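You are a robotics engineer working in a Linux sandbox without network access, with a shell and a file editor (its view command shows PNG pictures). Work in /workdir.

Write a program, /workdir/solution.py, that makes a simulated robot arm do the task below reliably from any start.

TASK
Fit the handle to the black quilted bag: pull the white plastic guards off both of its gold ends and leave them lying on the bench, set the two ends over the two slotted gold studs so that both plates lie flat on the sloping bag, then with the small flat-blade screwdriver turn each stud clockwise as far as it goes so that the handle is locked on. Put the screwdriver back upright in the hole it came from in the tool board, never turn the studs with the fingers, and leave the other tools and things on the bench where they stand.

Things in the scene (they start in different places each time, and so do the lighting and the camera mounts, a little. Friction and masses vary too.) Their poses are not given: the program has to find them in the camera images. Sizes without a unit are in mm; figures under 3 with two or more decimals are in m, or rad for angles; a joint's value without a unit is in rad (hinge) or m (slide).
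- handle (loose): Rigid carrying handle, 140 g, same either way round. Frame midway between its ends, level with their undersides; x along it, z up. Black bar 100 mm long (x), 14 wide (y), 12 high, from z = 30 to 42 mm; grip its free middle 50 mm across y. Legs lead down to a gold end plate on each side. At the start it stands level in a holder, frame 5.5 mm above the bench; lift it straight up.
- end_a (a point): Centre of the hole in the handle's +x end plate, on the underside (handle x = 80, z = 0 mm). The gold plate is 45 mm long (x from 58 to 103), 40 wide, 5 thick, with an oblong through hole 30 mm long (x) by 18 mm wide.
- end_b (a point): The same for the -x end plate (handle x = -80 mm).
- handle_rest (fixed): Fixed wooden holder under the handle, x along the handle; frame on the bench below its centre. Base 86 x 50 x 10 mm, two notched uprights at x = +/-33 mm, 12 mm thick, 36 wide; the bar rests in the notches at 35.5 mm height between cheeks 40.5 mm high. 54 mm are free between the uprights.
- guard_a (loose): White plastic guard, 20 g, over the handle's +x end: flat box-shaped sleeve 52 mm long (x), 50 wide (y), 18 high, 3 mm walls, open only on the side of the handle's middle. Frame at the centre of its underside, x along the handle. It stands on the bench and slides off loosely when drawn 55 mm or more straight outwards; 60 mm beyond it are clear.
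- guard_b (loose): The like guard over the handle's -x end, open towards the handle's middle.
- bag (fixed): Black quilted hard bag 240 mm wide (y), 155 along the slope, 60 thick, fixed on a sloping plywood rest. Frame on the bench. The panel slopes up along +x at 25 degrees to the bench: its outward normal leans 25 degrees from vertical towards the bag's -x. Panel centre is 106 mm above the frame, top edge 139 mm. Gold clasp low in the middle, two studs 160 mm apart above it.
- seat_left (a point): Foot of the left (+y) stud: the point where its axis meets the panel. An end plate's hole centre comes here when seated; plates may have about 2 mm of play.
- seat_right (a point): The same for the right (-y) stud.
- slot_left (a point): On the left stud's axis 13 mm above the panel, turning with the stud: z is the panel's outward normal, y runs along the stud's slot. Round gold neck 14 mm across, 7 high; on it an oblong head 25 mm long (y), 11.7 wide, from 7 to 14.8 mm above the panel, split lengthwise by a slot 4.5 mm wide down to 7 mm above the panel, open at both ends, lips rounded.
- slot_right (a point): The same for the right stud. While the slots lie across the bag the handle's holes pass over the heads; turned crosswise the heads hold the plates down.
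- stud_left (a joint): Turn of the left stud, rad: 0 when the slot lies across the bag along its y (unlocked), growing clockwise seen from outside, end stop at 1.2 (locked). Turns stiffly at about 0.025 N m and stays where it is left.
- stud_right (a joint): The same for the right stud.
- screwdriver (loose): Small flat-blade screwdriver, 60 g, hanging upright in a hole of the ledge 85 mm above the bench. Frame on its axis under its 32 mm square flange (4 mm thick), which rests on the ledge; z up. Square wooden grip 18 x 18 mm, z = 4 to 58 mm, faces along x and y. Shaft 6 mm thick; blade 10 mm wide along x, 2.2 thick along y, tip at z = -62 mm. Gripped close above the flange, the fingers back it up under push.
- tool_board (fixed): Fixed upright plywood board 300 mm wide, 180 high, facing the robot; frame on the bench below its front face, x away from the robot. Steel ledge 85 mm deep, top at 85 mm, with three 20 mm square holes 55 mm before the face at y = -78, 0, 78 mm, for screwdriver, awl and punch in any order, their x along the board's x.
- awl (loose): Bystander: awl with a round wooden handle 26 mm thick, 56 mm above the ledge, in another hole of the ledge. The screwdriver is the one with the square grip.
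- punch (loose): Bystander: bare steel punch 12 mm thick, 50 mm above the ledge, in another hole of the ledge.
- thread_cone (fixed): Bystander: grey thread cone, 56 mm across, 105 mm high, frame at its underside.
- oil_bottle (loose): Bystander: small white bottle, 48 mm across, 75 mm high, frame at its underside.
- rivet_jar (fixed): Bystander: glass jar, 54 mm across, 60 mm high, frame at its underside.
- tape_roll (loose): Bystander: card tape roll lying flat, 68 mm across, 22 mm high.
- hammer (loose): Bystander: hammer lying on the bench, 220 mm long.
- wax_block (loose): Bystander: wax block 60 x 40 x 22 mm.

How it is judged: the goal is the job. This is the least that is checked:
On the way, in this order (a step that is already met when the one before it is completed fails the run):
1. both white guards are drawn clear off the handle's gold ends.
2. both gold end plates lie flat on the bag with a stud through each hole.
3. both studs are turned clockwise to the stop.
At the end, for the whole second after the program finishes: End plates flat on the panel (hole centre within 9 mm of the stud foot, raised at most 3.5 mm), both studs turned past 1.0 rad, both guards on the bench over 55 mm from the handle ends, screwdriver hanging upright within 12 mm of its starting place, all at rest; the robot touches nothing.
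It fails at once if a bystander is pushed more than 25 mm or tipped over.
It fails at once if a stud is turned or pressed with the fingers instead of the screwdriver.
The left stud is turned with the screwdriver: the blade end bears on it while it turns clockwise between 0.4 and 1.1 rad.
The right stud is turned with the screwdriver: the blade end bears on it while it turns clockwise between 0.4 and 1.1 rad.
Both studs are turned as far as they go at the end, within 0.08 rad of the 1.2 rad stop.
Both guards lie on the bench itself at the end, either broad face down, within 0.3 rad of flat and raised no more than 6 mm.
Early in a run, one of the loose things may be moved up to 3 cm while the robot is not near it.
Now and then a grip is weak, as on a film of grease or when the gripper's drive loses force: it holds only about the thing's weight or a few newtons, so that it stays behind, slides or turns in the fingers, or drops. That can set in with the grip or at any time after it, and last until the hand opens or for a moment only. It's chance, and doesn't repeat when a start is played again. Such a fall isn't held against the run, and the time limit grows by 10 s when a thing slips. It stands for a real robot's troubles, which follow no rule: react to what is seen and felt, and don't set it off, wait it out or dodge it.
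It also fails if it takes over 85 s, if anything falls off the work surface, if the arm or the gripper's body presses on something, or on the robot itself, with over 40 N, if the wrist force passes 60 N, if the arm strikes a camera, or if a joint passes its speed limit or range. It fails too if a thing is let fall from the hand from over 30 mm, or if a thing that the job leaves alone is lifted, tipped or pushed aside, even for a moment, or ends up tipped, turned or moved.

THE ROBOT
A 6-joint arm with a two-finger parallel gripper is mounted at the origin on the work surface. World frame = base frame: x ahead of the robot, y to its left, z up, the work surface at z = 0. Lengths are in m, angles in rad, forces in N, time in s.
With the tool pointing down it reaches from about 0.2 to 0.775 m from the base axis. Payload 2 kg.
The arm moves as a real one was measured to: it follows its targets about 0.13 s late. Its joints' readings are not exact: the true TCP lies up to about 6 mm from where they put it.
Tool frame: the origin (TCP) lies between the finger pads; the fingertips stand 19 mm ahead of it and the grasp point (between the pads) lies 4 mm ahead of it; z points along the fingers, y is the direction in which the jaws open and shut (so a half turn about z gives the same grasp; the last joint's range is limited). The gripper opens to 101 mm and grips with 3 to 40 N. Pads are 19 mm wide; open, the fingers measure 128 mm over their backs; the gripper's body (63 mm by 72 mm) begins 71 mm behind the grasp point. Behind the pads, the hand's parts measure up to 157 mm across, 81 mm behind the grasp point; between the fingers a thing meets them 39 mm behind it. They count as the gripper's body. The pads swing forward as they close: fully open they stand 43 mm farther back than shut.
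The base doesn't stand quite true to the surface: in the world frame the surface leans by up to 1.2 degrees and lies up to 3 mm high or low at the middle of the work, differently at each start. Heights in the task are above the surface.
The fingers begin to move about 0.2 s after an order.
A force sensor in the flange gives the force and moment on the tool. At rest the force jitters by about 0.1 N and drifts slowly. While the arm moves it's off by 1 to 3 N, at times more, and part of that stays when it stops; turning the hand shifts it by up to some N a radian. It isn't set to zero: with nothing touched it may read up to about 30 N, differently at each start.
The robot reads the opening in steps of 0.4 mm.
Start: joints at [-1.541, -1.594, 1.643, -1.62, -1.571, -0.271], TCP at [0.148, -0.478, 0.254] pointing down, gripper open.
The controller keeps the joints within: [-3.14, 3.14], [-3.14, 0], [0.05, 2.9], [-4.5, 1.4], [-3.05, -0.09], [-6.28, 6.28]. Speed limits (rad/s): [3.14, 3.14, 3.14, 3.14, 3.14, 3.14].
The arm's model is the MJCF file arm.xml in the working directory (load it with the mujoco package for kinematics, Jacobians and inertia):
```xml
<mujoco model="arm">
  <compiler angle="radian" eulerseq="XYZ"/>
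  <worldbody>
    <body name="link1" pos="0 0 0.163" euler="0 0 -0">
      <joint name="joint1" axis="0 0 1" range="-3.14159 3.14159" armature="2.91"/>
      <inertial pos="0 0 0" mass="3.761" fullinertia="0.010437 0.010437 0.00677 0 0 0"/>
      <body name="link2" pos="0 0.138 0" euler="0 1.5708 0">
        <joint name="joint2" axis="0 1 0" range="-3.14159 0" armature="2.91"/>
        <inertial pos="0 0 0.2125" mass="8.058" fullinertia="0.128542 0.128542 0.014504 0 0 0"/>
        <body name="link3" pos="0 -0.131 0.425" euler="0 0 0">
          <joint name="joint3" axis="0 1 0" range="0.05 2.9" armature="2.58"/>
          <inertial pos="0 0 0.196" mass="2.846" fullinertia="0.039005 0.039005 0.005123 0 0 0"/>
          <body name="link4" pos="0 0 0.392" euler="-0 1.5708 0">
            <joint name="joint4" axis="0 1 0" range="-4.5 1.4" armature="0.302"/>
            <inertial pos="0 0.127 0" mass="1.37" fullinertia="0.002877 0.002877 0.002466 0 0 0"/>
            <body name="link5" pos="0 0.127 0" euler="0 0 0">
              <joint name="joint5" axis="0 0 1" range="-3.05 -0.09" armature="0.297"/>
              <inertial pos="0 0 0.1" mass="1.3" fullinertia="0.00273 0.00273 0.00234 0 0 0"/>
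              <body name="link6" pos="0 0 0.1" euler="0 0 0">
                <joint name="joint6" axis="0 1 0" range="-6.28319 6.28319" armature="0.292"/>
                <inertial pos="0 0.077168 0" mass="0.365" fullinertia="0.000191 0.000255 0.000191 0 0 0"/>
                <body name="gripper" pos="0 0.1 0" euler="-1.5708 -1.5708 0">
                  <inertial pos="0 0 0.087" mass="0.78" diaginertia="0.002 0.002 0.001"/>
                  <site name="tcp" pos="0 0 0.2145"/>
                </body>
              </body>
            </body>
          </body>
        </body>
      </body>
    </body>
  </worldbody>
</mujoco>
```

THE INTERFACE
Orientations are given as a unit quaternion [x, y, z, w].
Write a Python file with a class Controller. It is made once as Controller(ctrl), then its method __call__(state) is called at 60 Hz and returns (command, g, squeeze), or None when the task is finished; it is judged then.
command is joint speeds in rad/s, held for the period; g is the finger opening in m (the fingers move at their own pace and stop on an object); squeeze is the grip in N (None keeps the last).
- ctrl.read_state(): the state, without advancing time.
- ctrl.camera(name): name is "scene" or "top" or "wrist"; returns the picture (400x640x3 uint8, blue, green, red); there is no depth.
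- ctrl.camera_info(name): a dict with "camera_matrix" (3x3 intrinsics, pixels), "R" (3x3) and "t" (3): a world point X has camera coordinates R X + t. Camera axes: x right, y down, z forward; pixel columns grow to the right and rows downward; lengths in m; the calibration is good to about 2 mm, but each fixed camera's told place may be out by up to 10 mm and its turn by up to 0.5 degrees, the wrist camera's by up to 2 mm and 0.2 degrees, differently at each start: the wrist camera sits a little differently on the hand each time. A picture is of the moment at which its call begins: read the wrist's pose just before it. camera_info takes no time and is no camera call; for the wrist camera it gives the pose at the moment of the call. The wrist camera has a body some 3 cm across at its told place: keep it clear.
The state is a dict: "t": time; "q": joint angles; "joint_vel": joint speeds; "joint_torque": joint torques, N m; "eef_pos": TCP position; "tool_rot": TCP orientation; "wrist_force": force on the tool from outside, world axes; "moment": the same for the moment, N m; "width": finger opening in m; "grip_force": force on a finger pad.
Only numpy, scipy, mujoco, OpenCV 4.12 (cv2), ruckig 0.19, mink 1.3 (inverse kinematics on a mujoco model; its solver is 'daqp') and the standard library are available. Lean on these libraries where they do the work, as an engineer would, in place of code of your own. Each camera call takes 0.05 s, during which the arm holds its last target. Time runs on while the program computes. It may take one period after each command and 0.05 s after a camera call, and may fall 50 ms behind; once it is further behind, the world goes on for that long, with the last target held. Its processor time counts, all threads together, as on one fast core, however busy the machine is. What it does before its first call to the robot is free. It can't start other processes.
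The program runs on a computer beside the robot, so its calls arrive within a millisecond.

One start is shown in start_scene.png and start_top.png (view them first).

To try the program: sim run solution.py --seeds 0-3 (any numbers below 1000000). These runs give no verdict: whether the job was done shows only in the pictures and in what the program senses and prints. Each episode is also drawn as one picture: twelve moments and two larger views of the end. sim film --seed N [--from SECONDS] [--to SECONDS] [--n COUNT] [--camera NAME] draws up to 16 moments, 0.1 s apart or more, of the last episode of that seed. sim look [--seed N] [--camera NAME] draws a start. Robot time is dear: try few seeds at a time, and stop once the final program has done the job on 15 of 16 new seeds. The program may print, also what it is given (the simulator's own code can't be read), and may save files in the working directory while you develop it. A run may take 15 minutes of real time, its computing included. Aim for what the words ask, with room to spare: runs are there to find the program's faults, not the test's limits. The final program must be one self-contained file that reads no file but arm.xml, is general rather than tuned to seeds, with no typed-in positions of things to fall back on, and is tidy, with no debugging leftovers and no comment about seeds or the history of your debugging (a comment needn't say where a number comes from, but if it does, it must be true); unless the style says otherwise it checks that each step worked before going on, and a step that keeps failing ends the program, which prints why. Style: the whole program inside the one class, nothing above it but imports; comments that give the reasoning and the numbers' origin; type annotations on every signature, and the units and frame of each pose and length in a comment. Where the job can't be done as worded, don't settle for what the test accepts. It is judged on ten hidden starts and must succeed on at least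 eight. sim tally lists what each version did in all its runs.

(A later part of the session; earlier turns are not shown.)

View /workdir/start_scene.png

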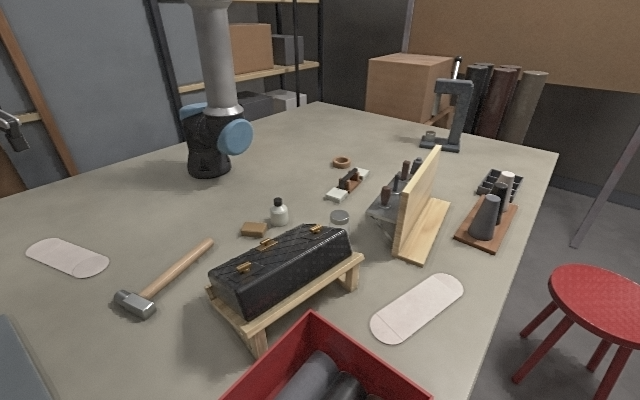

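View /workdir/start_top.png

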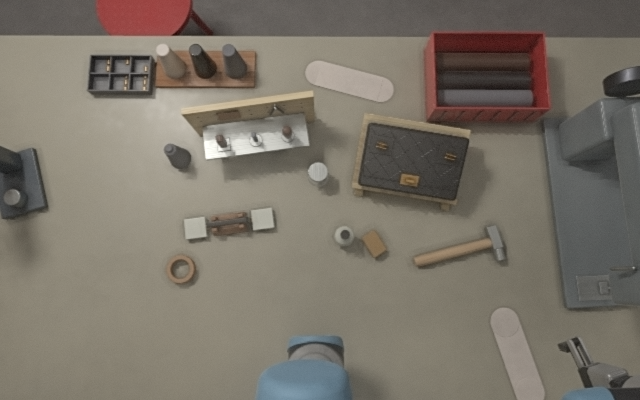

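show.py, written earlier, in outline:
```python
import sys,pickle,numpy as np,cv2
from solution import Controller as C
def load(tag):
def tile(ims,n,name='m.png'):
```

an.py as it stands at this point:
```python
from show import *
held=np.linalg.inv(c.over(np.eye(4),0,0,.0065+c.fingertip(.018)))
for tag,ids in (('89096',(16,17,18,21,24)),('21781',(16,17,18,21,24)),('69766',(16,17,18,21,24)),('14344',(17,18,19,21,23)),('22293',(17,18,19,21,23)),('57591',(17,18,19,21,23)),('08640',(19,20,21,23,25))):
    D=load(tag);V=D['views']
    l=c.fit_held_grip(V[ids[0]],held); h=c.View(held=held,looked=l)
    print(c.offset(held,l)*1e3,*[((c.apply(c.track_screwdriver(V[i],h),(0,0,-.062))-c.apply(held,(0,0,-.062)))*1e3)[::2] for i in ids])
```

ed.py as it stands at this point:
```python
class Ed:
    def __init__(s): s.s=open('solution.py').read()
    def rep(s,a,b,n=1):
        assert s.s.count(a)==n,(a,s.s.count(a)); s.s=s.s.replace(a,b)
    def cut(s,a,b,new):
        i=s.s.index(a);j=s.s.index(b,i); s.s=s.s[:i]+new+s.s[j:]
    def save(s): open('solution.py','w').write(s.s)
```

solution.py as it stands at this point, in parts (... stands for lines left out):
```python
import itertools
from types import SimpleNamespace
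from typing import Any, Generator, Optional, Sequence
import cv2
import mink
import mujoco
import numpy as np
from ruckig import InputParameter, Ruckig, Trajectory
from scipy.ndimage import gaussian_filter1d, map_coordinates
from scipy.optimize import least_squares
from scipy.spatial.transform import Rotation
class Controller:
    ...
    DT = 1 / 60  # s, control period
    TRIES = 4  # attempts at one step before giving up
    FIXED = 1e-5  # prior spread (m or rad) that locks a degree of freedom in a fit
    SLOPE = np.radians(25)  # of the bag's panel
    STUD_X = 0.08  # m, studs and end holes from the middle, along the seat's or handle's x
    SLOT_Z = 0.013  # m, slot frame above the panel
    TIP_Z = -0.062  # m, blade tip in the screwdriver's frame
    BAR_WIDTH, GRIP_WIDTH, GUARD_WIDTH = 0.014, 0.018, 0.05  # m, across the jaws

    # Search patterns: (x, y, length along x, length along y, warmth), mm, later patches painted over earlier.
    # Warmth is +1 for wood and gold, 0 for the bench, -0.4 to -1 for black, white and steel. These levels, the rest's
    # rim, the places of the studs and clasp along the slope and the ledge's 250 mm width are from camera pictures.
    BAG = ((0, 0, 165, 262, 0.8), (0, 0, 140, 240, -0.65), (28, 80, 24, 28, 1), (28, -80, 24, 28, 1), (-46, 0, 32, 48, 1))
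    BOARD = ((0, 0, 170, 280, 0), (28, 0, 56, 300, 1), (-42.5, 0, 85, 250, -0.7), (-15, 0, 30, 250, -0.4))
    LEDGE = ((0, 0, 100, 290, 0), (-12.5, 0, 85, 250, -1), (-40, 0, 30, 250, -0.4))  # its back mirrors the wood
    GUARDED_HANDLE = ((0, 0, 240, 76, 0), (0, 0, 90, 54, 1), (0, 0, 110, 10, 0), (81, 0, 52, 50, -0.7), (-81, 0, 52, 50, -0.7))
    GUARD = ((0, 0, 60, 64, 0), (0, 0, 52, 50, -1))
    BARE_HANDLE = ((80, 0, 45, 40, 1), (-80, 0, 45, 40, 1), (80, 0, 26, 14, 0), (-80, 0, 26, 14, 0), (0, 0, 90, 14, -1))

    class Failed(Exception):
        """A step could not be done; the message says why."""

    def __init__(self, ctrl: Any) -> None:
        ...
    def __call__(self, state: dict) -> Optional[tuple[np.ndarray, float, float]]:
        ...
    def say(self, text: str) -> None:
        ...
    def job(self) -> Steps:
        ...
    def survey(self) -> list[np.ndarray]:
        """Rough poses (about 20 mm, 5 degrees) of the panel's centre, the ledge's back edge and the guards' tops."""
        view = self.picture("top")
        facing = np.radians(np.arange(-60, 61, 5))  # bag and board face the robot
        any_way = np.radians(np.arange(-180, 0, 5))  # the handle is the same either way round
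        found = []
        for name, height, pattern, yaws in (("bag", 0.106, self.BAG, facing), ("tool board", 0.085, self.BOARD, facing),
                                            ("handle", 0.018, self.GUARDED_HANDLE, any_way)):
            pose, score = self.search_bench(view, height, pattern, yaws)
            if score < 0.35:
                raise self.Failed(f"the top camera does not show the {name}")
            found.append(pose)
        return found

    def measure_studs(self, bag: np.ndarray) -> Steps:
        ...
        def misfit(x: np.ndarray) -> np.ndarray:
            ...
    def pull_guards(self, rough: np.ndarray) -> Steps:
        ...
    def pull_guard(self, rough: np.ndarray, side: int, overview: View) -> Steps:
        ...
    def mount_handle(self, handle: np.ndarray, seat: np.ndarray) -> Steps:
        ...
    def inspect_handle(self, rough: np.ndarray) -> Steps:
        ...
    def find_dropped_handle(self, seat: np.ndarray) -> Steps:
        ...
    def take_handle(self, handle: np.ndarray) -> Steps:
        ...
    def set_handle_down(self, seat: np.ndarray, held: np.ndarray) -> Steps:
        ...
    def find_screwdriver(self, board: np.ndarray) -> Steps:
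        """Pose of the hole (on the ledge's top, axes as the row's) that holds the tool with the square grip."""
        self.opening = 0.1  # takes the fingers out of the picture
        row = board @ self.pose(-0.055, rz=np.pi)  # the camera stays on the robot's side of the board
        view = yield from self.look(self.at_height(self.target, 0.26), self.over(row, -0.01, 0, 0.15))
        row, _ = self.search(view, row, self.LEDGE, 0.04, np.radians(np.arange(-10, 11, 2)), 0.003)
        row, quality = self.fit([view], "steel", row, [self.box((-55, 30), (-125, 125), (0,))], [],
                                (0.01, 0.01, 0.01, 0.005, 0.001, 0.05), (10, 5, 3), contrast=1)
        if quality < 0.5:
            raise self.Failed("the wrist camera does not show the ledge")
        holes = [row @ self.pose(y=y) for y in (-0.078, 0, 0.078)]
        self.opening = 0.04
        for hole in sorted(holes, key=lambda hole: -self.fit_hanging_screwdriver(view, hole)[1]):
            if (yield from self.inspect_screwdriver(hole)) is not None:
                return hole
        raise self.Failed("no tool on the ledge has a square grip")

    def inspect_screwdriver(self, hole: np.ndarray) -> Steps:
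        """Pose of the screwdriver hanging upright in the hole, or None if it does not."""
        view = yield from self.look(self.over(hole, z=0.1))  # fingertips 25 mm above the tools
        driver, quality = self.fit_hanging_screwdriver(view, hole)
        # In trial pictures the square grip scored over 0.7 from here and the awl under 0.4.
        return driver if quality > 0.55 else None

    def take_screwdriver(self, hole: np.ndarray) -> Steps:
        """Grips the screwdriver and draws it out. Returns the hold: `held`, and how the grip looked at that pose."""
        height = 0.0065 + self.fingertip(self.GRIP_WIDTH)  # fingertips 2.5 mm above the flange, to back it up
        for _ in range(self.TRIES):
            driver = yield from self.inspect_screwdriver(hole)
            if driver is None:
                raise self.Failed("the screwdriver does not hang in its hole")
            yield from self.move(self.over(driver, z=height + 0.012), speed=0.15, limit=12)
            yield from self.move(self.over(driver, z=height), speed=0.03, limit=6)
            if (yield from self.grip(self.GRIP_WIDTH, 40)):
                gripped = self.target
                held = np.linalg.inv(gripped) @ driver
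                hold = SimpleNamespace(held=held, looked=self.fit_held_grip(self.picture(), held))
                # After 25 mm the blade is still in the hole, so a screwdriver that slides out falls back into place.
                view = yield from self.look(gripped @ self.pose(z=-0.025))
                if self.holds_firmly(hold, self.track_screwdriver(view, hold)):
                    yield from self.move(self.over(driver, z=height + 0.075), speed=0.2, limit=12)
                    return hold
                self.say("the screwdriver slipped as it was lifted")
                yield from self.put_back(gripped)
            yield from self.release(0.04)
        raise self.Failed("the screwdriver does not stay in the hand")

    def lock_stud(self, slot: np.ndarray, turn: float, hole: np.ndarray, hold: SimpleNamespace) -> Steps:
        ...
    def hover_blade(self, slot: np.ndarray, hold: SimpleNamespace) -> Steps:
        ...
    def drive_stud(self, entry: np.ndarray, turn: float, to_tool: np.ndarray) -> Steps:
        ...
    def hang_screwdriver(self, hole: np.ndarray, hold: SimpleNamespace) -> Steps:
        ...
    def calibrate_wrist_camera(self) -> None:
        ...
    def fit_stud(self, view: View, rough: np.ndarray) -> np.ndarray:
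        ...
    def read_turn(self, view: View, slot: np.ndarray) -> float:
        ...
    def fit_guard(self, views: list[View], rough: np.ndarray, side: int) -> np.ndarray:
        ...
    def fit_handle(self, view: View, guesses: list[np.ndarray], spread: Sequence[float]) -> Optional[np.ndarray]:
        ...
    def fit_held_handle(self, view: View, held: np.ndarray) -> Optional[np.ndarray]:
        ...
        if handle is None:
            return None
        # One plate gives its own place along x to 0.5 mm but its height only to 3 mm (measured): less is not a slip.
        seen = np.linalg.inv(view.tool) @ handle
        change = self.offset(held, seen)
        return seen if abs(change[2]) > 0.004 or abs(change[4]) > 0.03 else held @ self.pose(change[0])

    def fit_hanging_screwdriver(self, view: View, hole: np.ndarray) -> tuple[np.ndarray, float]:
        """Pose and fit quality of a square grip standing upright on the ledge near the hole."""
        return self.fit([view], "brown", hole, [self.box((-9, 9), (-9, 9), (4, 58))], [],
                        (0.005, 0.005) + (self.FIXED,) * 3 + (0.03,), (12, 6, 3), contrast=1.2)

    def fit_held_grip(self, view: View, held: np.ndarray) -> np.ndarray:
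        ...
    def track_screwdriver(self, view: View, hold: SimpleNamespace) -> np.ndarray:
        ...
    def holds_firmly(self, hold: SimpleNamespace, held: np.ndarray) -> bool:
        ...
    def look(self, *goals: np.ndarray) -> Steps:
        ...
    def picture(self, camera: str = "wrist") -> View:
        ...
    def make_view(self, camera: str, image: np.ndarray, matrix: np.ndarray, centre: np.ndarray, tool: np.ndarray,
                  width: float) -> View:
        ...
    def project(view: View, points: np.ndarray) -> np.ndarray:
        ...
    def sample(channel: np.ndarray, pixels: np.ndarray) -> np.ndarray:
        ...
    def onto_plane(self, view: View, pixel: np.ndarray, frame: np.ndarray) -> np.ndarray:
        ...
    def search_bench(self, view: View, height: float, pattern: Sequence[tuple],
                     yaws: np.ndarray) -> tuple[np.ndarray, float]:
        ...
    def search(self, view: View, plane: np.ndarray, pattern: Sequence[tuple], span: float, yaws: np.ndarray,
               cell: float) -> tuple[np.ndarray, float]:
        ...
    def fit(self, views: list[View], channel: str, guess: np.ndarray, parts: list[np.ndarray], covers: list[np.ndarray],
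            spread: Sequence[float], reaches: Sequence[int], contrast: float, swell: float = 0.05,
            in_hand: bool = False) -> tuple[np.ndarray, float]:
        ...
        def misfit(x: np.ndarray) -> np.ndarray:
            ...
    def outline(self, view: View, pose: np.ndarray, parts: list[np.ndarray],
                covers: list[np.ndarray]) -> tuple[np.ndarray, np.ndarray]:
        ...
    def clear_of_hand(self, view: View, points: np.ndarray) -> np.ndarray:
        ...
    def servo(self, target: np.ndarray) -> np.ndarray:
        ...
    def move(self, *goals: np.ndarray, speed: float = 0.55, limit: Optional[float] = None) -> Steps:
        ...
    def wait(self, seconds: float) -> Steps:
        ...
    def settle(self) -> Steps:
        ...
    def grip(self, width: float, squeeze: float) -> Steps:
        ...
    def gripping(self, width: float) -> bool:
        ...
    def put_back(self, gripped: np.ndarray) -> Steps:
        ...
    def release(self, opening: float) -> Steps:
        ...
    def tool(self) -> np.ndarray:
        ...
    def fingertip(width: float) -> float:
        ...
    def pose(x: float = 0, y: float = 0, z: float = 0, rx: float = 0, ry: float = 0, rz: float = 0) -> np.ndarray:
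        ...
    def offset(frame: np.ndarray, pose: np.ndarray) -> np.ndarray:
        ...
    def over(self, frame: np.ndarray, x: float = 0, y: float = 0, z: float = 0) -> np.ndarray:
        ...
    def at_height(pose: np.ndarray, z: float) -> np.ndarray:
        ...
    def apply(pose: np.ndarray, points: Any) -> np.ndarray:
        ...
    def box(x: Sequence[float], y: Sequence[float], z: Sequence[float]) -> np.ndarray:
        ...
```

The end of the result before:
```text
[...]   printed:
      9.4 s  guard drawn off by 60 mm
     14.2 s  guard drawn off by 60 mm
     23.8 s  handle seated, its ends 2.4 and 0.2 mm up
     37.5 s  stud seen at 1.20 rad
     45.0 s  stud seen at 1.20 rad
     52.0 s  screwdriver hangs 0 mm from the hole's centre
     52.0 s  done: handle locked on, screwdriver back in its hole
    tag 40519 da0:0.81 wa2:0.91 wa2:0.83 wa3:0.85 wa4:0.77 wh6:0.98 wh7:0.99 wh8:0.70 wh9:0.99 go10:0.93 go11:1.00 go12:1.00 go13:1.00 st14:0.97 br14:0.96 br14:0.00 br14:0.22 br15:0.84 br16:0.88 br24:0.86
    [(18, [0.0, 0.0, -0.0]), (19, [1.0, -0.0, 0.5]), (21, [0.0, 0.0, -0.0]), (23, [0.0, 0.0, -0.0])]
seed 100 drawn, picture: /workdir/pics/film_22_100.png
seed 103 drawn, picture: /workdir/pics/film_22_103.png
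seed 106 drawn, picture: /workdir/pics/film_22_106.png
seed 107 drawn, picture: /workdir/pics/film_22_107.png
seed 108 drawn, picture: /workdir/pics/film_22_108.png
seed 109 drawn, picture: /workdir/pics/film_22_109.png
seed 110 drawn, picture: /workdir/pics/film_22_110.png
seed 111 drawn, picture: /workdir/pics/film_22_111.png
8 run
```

```bash
cd /workdir; cat > an.py <<'E'
from show import *
ims=[]
for tag,ids in (('00358',(14,)),('06338',(14,15)),('18919',(14,15,16)),('98763',(14,15)),('28927',(15,))):
    D=load(tag)
    for i in ids:
        im=D['V'][i]['image'].copy();v=D['views'][i]
        for f in D['F']:
            if f['views'][-1]==i:
                for T,col in ((f['guess'],(0,0,255)),(f['pose'],(0,255,0))):
                    for u in c.project(v,c.apply(T,c.outline(v,T,f['parts'],f['covers'])[0])): cv2.circle(im,tuple(u.round().astype(int).tolist()),0,col,-1)
        ims.append(np.vstack([im[50:290],cv2.cvtColor(np.clip(60+v.brown[50:290]*7,0,255).astype(np.uint8),8)]))
tile(ims,3)
E
python an.py
```

View /workdir/m.png

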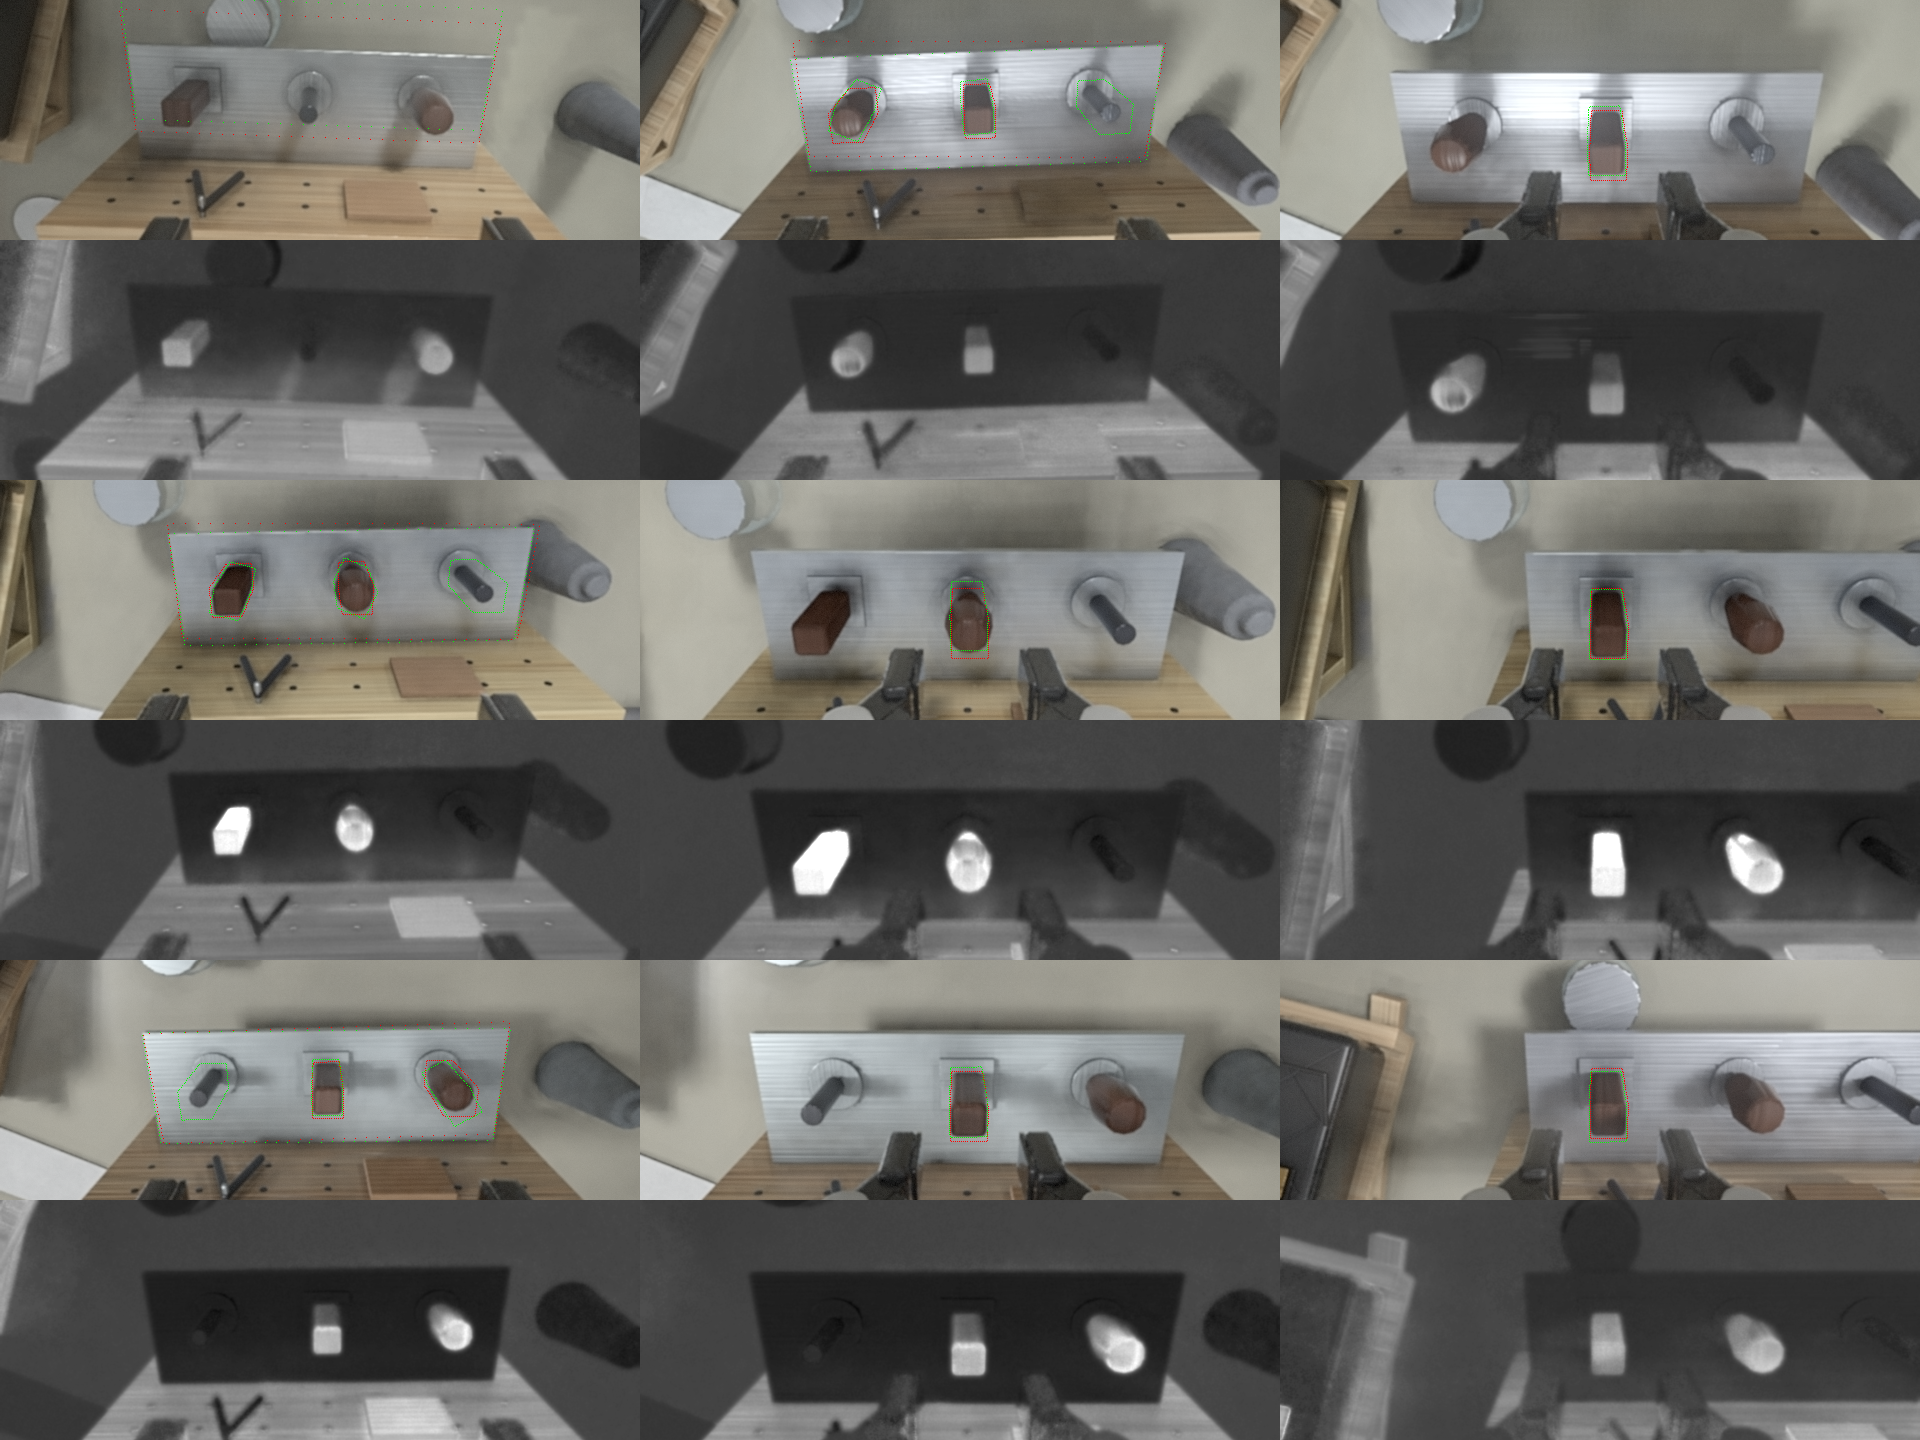

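```bash
cd /workdir; cat > an.py <<'E'
from show import *
import glob
F=c.FIXED
res={}
for f in sorted(glob.glob('d/r_*')):
    D=load(f[4:9]); st=[x for x in D['F'] if x['ch']=='steel']
    if not st: continue
    if 'wrist' not in getattr(c,'bench_warmth',{}) or 'bench_warmth' not in D['attrs']:
        c.bench_warmth={'wrist':float(np.median(D['views'][0].warm[160:260,100:540]))}
    iv=st[0]['views'][0]; v=D['views'][iv]; v.camera='wrist'
    row0=v.tool@np.linalg.inv(c.over(np.eye(4),-.01,0,.15))
    out=[]
    for P in (((0,0,90,290,0),(-12.5,0,85,250,-.8),(-40,0,30,250,-.3),(-65,0,20,270,1)),((0,0,100,290,0),(-12.5,0,85,250,-.6),(-40,0,30,250,0),(-68,0,26,290,1))):
        row,s=c.search(v,row0,P,.04,np.radians(np.arange(-10,11,2)),.003)
        r,q=c.fit([v],"steel",row,[c.box((-55,30),(-125,125),(0,))],[],(.01,.01,.01,.005,.001,.05),(16,8,4,3),contrast=1)
        out.append('%.2f %.2f %s'%(s,q,(c.offset(row,r)*1e3)[[0,1,5]].round()))
    print(f,*out,c.offset(row0,r)[:3]*1e3)
    holes=[r@c.pose(y=y) for y in (-.078,0,.078)]
    br=[float(c.sample(v.brown,c.project(v,c.apply(h,[(0,0,.05)])))[0]) for h in holes]; wood=np.argsort(br)[1:]
    near=[D['views'][i] for i in range(iv+1,min(iv+3,len(D['views']))) if D['views'][i].width>.03]
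    o=''
    for ch,sw,ct in (('brown',.05,1.2),('brown',1,1.2),('lin',1,1),('mix',1,2)):
        o+=' | '
        for w in [v]+near[:1]:
            w.lin=-w.dark*(np.exp(w.brown/100)-1); w.mix=w.brown-25*np.log(w.white)
            o+=' '+'/'.join('%.2f'%c.fit([w],ch,holes[k],[c.box((-9,9),(-9,9),(4,58))],[],(.005,.005,F,F,F,F),(12,6,3),contrast=ct,swell=sw)[1] for k in sorted(wood))
    print('     ',o)
E
python an.py
```

```text
d/r_00358.pkl 0.33 0.34 [13.  2. -0.] 0.32 0.93 [-11.   2.  38.] [-7.02 11.89 -3.14]
       |  0.10/0.66 |  0.36/0.66 |  0.49/0.59 |  0.43/0.96
d/r_06338.pkl 0.27 1.00 [ 2. -2.  1.] -0.21 1.00 [ 2. -2.  1.] [-6.64 -7.95  2.75]
       |  0.49/0.22 0.44/0.38 |  0.64/0.49 0.53/0.36 |  0.83/0.68 0.72/0.49 |  0.73/0.64 0.79/0.60
d/r_08640.pkl 0.35 1.00 [-1. -1.  8.] -0.08 1.00 [-1. -1.  8.] [10.98  7.65 -0.74]
       |  0.26/0.70 0.34/0.72 |  0.30/0.79 0.31/0.75 |  0.37/0.93 0.48/0.80 |  0.39/0.79 0.54/0.81
d/r_14344.pkl 0.28 0.97 [-3. -1.  4.] -0.10 0.97 [ -0.  -1. -31.] [ -6.62 -10.02  -2.9 ]
       |  0.97/0.28 0.68/0.35 |  0.97/0.41 0.76/0.57 |  0.98/0.55 0.81/0.58 |  0.78/0.58 0.75/0.71
d/r_18919.pkl 0.27 0.97 [-5.  0. 18.] 0.10 0.97 [-5.  3. 18.] [ -8.14 -17.57  -3.78]
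       |  0.28/0.96 0.17/0.97 |  0.31/0.98 0.25/0.97 |  0.33/0.98 0.26/0.97 |  0.27/0.98 0.23/0.97
d/r_21781.pkl 0.30 0.97 [ -2.  -1. -15.] 0.03 0.46 [  1. -10. -14.] [-14.3  -48.5    2.94]
       |  0.00/0.00 0.00/0.04 |  0.00/0.00 0.00/0.03 |  0.00/0.00 0.00/0.00 |  0.00/0.00 0.00/0.07
d/r_22293.pkl 0.28 1.00 [-3.  1. -7.] -0.18 1.00 [-3.  1. -7.] [ 6.27  0.4  -2.  ]
       |  0.22/0.62 0.27/0.81 |  0.51/0.68 0.29/0.82 |  0.60/0.78 0.49/0.83 |  0.63/0.85 0.31/0.80
d/r_27103.pkl 0.34 0.93 [ -6.  -1. -15.] 0.37 0.93 [ -6.  -1. -15.] [-12.48 -21.42  -3.89]
       |  0.69/0.16 0.86/0.35 |  0.67/0.40 0.83/0.25 |  0.73/0.45 0.86/0.38 |  0.76/0.44 0.73/0.46
d/r_28927.pkl 0.25 0.97 [1. 0. 3.] -0.17 0.97 [1. 0. 3.] [-2.4  -8.78  1.43]
       |  0.23/0.96 0.27/0.72 |  0.27/0.96 0.43/0.72 |  0.34/0.99 0.48/0.80 |  0.30/0.91 0.61/0.82
d/r_40519.pkl 0.40 0.97 [ -5.  -0. -39.] 0.26 0.97 [ -2.  -0. -39.] [ -7.51 -18.44  -1.65]
       |  0.96/0.23 0.85/0.49 |  0.95/0.42 0.80/0.63 |  0.96/0.49 0.87/0.57 |  0.81/0.49 0.81/0.54
d/r_57591.pkl 0.33 0.97 [-3. -0. -6.] -0.05 0.97 [-3. -0. -6.] [-14.91  -5.68  -2.38]
       |  0.91/0.24 0.82/0.19 |  0.90/0.28 0.83/0.27 |  0.98/0.38 0.86/0.37 |  0.87/0.29 0.90/0.60
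d/r_69766.pkl 0.42 0.97 [-5. -2.  2.] 0.24 0.97 [-2. -2.  2.] [-20.04  -4.59  -4.99]
       |  0.73/0.36 0.84/0.34 |  0.74/0.34 0.76/0.46 |  0.74/0.51 0.84/0.49 |  0.89/0.53 0.80/0.37
d/r_70348.pkl 0.34 0.99 [-2.  1. -3.] -0.03 0.99 [-2.  4. -3.] [-13.55 -20.01   0.13]
       |  0.79/0.22 0.77/0.38 |  0.78/0.32 0.76/0.54 |  0.88/0.52 0.81/0.58 |  0.93/0.49 0.76/0.55
d/r_89096.pkl 0.38 1.00 [-3. -1. -5.] 0.26 1.00 [-3. -1. -5.] [-21.01  -0.12  -5.54]
       |  0.70/0.26 0.85/0.28 |  0.72/0.33 0.78/0.32 |  0.71/0.35 0.78/0.38 |  0.68/0.29 0.77/0.00
d/r_98763.pkl 0.28 1.00 [ 1. -1. 14.] -0.21 1.00 [ 1. -1. 14.] [-19.53  -0.55   2.01]
       |  0.30/0.65 0.31/0.65 |  0.50/0.71 0.27/0.65 |  0.74/0.77 0.64/0.76 |  0.65/0.85 0.56/0.90
```

```bash
cd /workdir; python - <<'E'
from ed import Ed
e=Ed();rep=e.rep
e.cut("    LEDGE =","    GUARDED_HANDLE","")
e.cut("        row, _ = self.search(view, row, self.LEDGE","    def inspect_screwdriver",'''        row = self.fit_ledge(view, row)
        self.opening = 0.04
        holes = [row @ self.pose(y=y) for y in (-0.078, 0, 0.078)]
        # In trial pictures the square grip's outline fitted the screwdriver with 0.49 or more, the awl with 0.36 or less.
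        qualities = [self.fit_hanging_screwdriver(view, hole)[1] for hole in holes]
        if max(qualities) < 0.3:
            raise self.Failed("no tool on the ledge has a square grip")
        return holes[np.argmax(qualities)]

''')
e.cut("        # In trial pictures the square grip scored","\n    def take_screwdriver","        return driver if quality > 0.25 else None\n")
rep("(0.005, 0.005) + (self.FIXED,) * 3 + (0.03,)","(0.005, 0.005) + (self.FIXED,) * 4")
rep('''    def fit_hanging_screwdriver''','''    def fit_ledge(self, view: View, rough: np.ndarray) -> np.ndarray:
        """The row pose, within 40 mm of `rough`, from the outline of the steel ledge."""
        ledge = self.box((-55, 30), (-125, 125), (0,))
        best, best_quality = None, 0.6
        shifts = itertools.product(np.arange(-2, 3) * 0.015, repeat=2)  # m; a fit reaches about 10 mm
        for x, y in sorted(shifts, key=np.linalg.norm):
            row, quality = self.fit([view], "steel", rough @ self.pose(x, y), [ledge], [],
                                    (0.01, 0.01, 0.01, 0.005, 0.001, 0.05), (16, 8, 4, 3), contrast=1)
            if quality > best_quality:
                best, best_quality = row, quality
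            if quality > 0.88:
                break
        if best is None:
            raise self.Failed("the wrist camera does not show the ledge")
        return best

    def fit_hanging_screwdriver''')
e.save()
E
cat > an.py <<'E'
from show import *
import glob,time
of=c.fit; L=[]
def ft(*a,**k):
    r=of(*a,**k);L.append(round(float(r[1]),2));return r
c.fit=ft
for f in sorted(glob.glob('d/r_*')):
    D=load(f[4:9]); st=[x for x in D['F'] if x['ch']=='steel']
    if not st: continue
    iv=st[0]['views'][0]; v=D['views'][iv]
    row0=v.tool@np.linalg.inv(c.over(np.eye(4),-.01,0,.15)); L.clear(); t=time.time()
    r=c.fit_ledge(v,row0); print(f,c.offset(row0,r)*1e3,L,round(time.time()-t,2),end=' ')
    print(np.array([c.fit_hanging_screwdriver(v,r@c.pose(y=y))[1] for y in (-.078,0,.078)]))
E
python an.py
```

```text
d/r_00358.pkl [ -7.02  11.86  -3.14  -2.88   0.56 -31.72] [0.93] 0.09 [0.1  0.   0.66]
d/r_06338.pkl [-6.64 -7.94  2.76 -0.04  0.74 36.06] [1.0] 0.09 [0.   0.47 0.19]
d/r_08640.pkl [ 10.98   7.66  -0.74  -1.36  -0.08 -27.13] [1.0] 0.09 [0.   0.26 0.7 ]
d/r_14344.pkl [ -6.62 -10.05  -2.88   5.39   1.01 -66.4 ] [0.97] 0.09 [0.97 0.   0.27]
d/r_18919.pkl [ -8.15 -17.56  -3.78   5.61   0.09  17.75] [0.45, 0.48, 0.97] 0.26 [0.   0.28 0.96]
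d/r_21781.pkl [-13.91   4.99   1.62  -3.02   0.39 -14.73] [0.97] 0.09 [0.26 0.   0.9 ]
d/r_22293.pkl [  6.27   0.41  -2.    -8.37  -0.06 -41.55] [1.0] 0.08 [0.22 0.62 0.  ]
d/r_27103.pkl [-12.48 -21.42  -3.89   1.37   0.01 -49.68] [0.47, 0.47, 0.93] 0.28 [0.   0.69 0.16]
d/r_28927.pkl [ -2.4   -8.78   1.43  -3.46   0.38 -32.17] [0.97] 0.08 [0.   0.23 0.96]
d/r_40519.pkl [ -7.52 -18.43  -1.66   3.26   0.28  -4.07] [0.47, 0.47, 0.97] 0.25 [0.96 0.   0.23]
d/r_57591.pkl [-14.91  -5.67  -2.38  -2.88   0.03 -41.07] [0.97] 0.1 [0.91 0.24 0.  ]
d/r_69766.pkl [-20.04  -4.59  -4.99   0.35   0.57   1.64] [0.34, 0.97] 0.16 [0.73 0.   0.36]
d/r_70348.pkl [-13.55 -19.99   0.13  13.45   0.38  -3.03] [0.51, 0.51, 0.99] 0.24 [0.79 0.   0.22]
d/r_89096.pkl [-21.    -0.12  -5.53   1.53   0.34 -39.98] [1.0] 0.16 [0.7  0.26 0.  ]
d/r_98763.pkl [-19.53  -0.55   2.02  -0.68   1.27  14.19] [0.39, 1.0] 0.2 [0.3  0.65 0.  ]
```

```bash
cd /workdir; python - <<'E'
from ed import Ed
e=Ed();rep=e.rep
e.cut("        # In trial pictures the square grip's","    def inspect_screwdriver",'''        # In trial pictures the square grip's outline fitted the screwdriver with 0.47 or more and the awl with 0.36 or
        # less. That is close, so a second view from above the likeliest tool has a vote too.
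        qualities = np.array([self.fit_hanging_screwdriver(view, hole)[1] for hole in holes])
        view = yield from self.look(self.over(holes[np.argmax(qualities)], z=0.1))
        qualities += [self.fit_hanging_screwdriver(view, hole)[1] for hole in holes]
        if max(qualities) < 0.6:
            raise self.Failed("no tool on the ledge has a square grip")
        return holes[np.argmax(qualities)]

''')
e.save()
E
cat > inj.txt <<'E'
Logged=Controller
class Controller(Logged):
    def __init__(s,c):
        s.todo=dict(PLAN); s.on=None; s.t0={}
        super().__init__(c)
    def __call__(s,st):
        r=super().__call__(st)
        if r is None: return r
        kind=None
        if st['grip_force']>8 and s.opening==0: kind={0:'handle',1:'driver',2:'guard'}[int(st['width']>.0155)+int(st['width']>.03)]
        if kind in s.todo:
            s.t0.setdefault(kind,st['t']); dt,n,w=s.todo[kind]
            if st['t']>s.t0[kind]+dt: s.on=[n,w]; del s.todo[kind]; print('   inject',kind,st['t'],st['eef_pos'])
        if s.on and s.on[0]>0:
            s.on[0]-=1; return r[0],s.on[1],r[2]
        return r
E
cat > inj.sh <<'E'
(cat solution.py wrap.txt; echo "PLAN=$2"; cat inj.txt) > dev.py; sim run dev.py --seeds $1
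E
sh inj.sh 103 "dict(guard=(.2,40,.056),handle=(1.3,3,.016),driver=(2.0,3,.02))"; sh inj.sh 108 "dict(handle=(1.45,20,.02))";  sh inj.sh 112 "dict(handle=(2.3,20,.02),driver=(2.2,20,.03))"
```

```text
seed 103: ran (70.86 s, 0.12 s of it while the program computed)
  peaks (forces smoothed over 0.04 s; joint_speed as a share of its limit): {'wrist_N': 11.26, 'joint_speed': 0.75}
  printed:
       inject guard 7.8833 [0.48 0.1  0.01]
       ** force loss at 8.1 [0.48 0.09 0.01] 0.050895
      9.8 s  guard came only 14 mm, gripping again
     13.3 s  guard drawn off by 60 mm
     18.1 s  guard drawn off by 60 mm
       inject handle 22.5333 [0.47 0.18 0.13]
       ** force loss at 22.75 [0.47 0.18 0.19] 0.014391000000000001
     27.8 s  handle seated, its ends -2.1 and -3.8 mm up
       inject driver 34.5333 [0.63 0.02 0.26]
       ** force loss at 34.75 [0.63 0.   0.29] 0.018252
     36.3 s  the screwdriver slipped, hanging it up to grip it afresh
     43.3 s  screwdriver hangs 1 mm from the hole's centre
     54.8 s  stud seen at 1.20 rad
     62.7 s  stud seen at 1.18 rad
     69.4 s  screwdriver hangs 0 mm from the hole's centre
     69.4 s  done: handle locked on, screwdriver back in its hole
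    tag 00358 da0:0.89 wa2:0.74 wa2:0.51 wa3:0.74 wa4:0.72 wh6:1.00 wh7:1.00 wh8:1.00 wh9:0.72 wh10:1.00 go11:0.94 go12:0.98 go13:1.00 go14:1.00 st15:0.94 br15:0.11 br15:0.00 br15:0.29 br16:0.27 br16:0.00 br16:0.64 br17:0.74 br22:0.72 br23:0.69 br31:0.70
    [(19, [0.0, 0.0, -0.0]), (20, [1.2, -0.0, 14.0]), (21, [1.6, -0.0, 14.0]), (25, [0.0, 0.0, -0.0]), (26, [0.0, 0.0, -0.0]), (28, [0.3, 0.0, -0.3]), (30, [0.3, 0.0, -0.3])]
seed 103 drawn, picture: /workdir/pics/film_23_103.png
1 run
seed 108: ran (30.41 s, 0.06 s of it while the program computed)
  peaks (forces smoothed over 0.04 s; joint_speed as a share of its limit): {'wrist_N': 4.94, 'joint_speed': 0.8}
  printed:
      9.7 s  guard drawn off by 60 mm
     14.4 s  guard drawn off by 60 mm
       inject handle 19.0333 [0.44 0.18 0.18]
       ** force loss at 19.25 [0.45 0.15 0.2 ] 0.014391000000000001
     20.5 s  the handle fell on the way
     20.5 s  the handle is not seated, fetching it again
     29.0 s  giving up: the handle was dropped and does not stand upright anywhere in sight
    tag 06338 da0:0.92 wa2:0.86 wa2:0.83 wa3:0.74 wa4:0.75 wh6:1.00 wh7:1.00 wh8:0.72 wh9:1.00 go10:0.95 go11:1.00 go14:0.08 go14:0.00 go14:0.00 go14:0.00 go15:0.09 go15:0.07 go15:0.06 go15:0.06
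    []
seed 108 drawn, picture: /workdir/pics/film_24_108.png
1 run
seed 112: ran (33.37 s, 0.08 s of it while the program computed)
  peaks (forces smoothed over 0.04 s; joint_speed as a share of its limit): {'wrist_N': 4.97, 'joint_speed': 0.7}
  printed:
      9.7 s  guard drawn off by 60 mm
     14.5 s  guard drawn off by 60 mm
       inject handle 20.0 [ 0.54 -0.12  0.21]
       ** force loss at 20.22 [ 0.55 -0.17  0.21] 0.014391000000000001
     24.7 s  the handle is not seated, fetching it again
     31.9 s  giving up: the handle was dropped and does not stand upright anywhere in sight
    tag 78679 da0:0.86 wa2:0.90 wa2:0.88 wa3:0.82 wa4:0.80 wh6:1.00 wh7:1.00 wh8:0.72 wh9:1.00 go10:0.93 go11:1.00 go12:0.00 go12:0.00 go12:0.00 go12:0.00 go12:0.00 go12:0.00 go12:0.00 go12:0.00 go12:0.00 go12:0.00 go13:0.00 go13:0.07 go13:0.18 go13:0.11 go15:0.29 go15:0.30 go15:0.23 go15:0.32 go16:0.07 go16:0.06 go16:0.06 go16:0.14
    []
seed 112 drawn, picture: /workdir/pics/film_25_112.png
1 run
```

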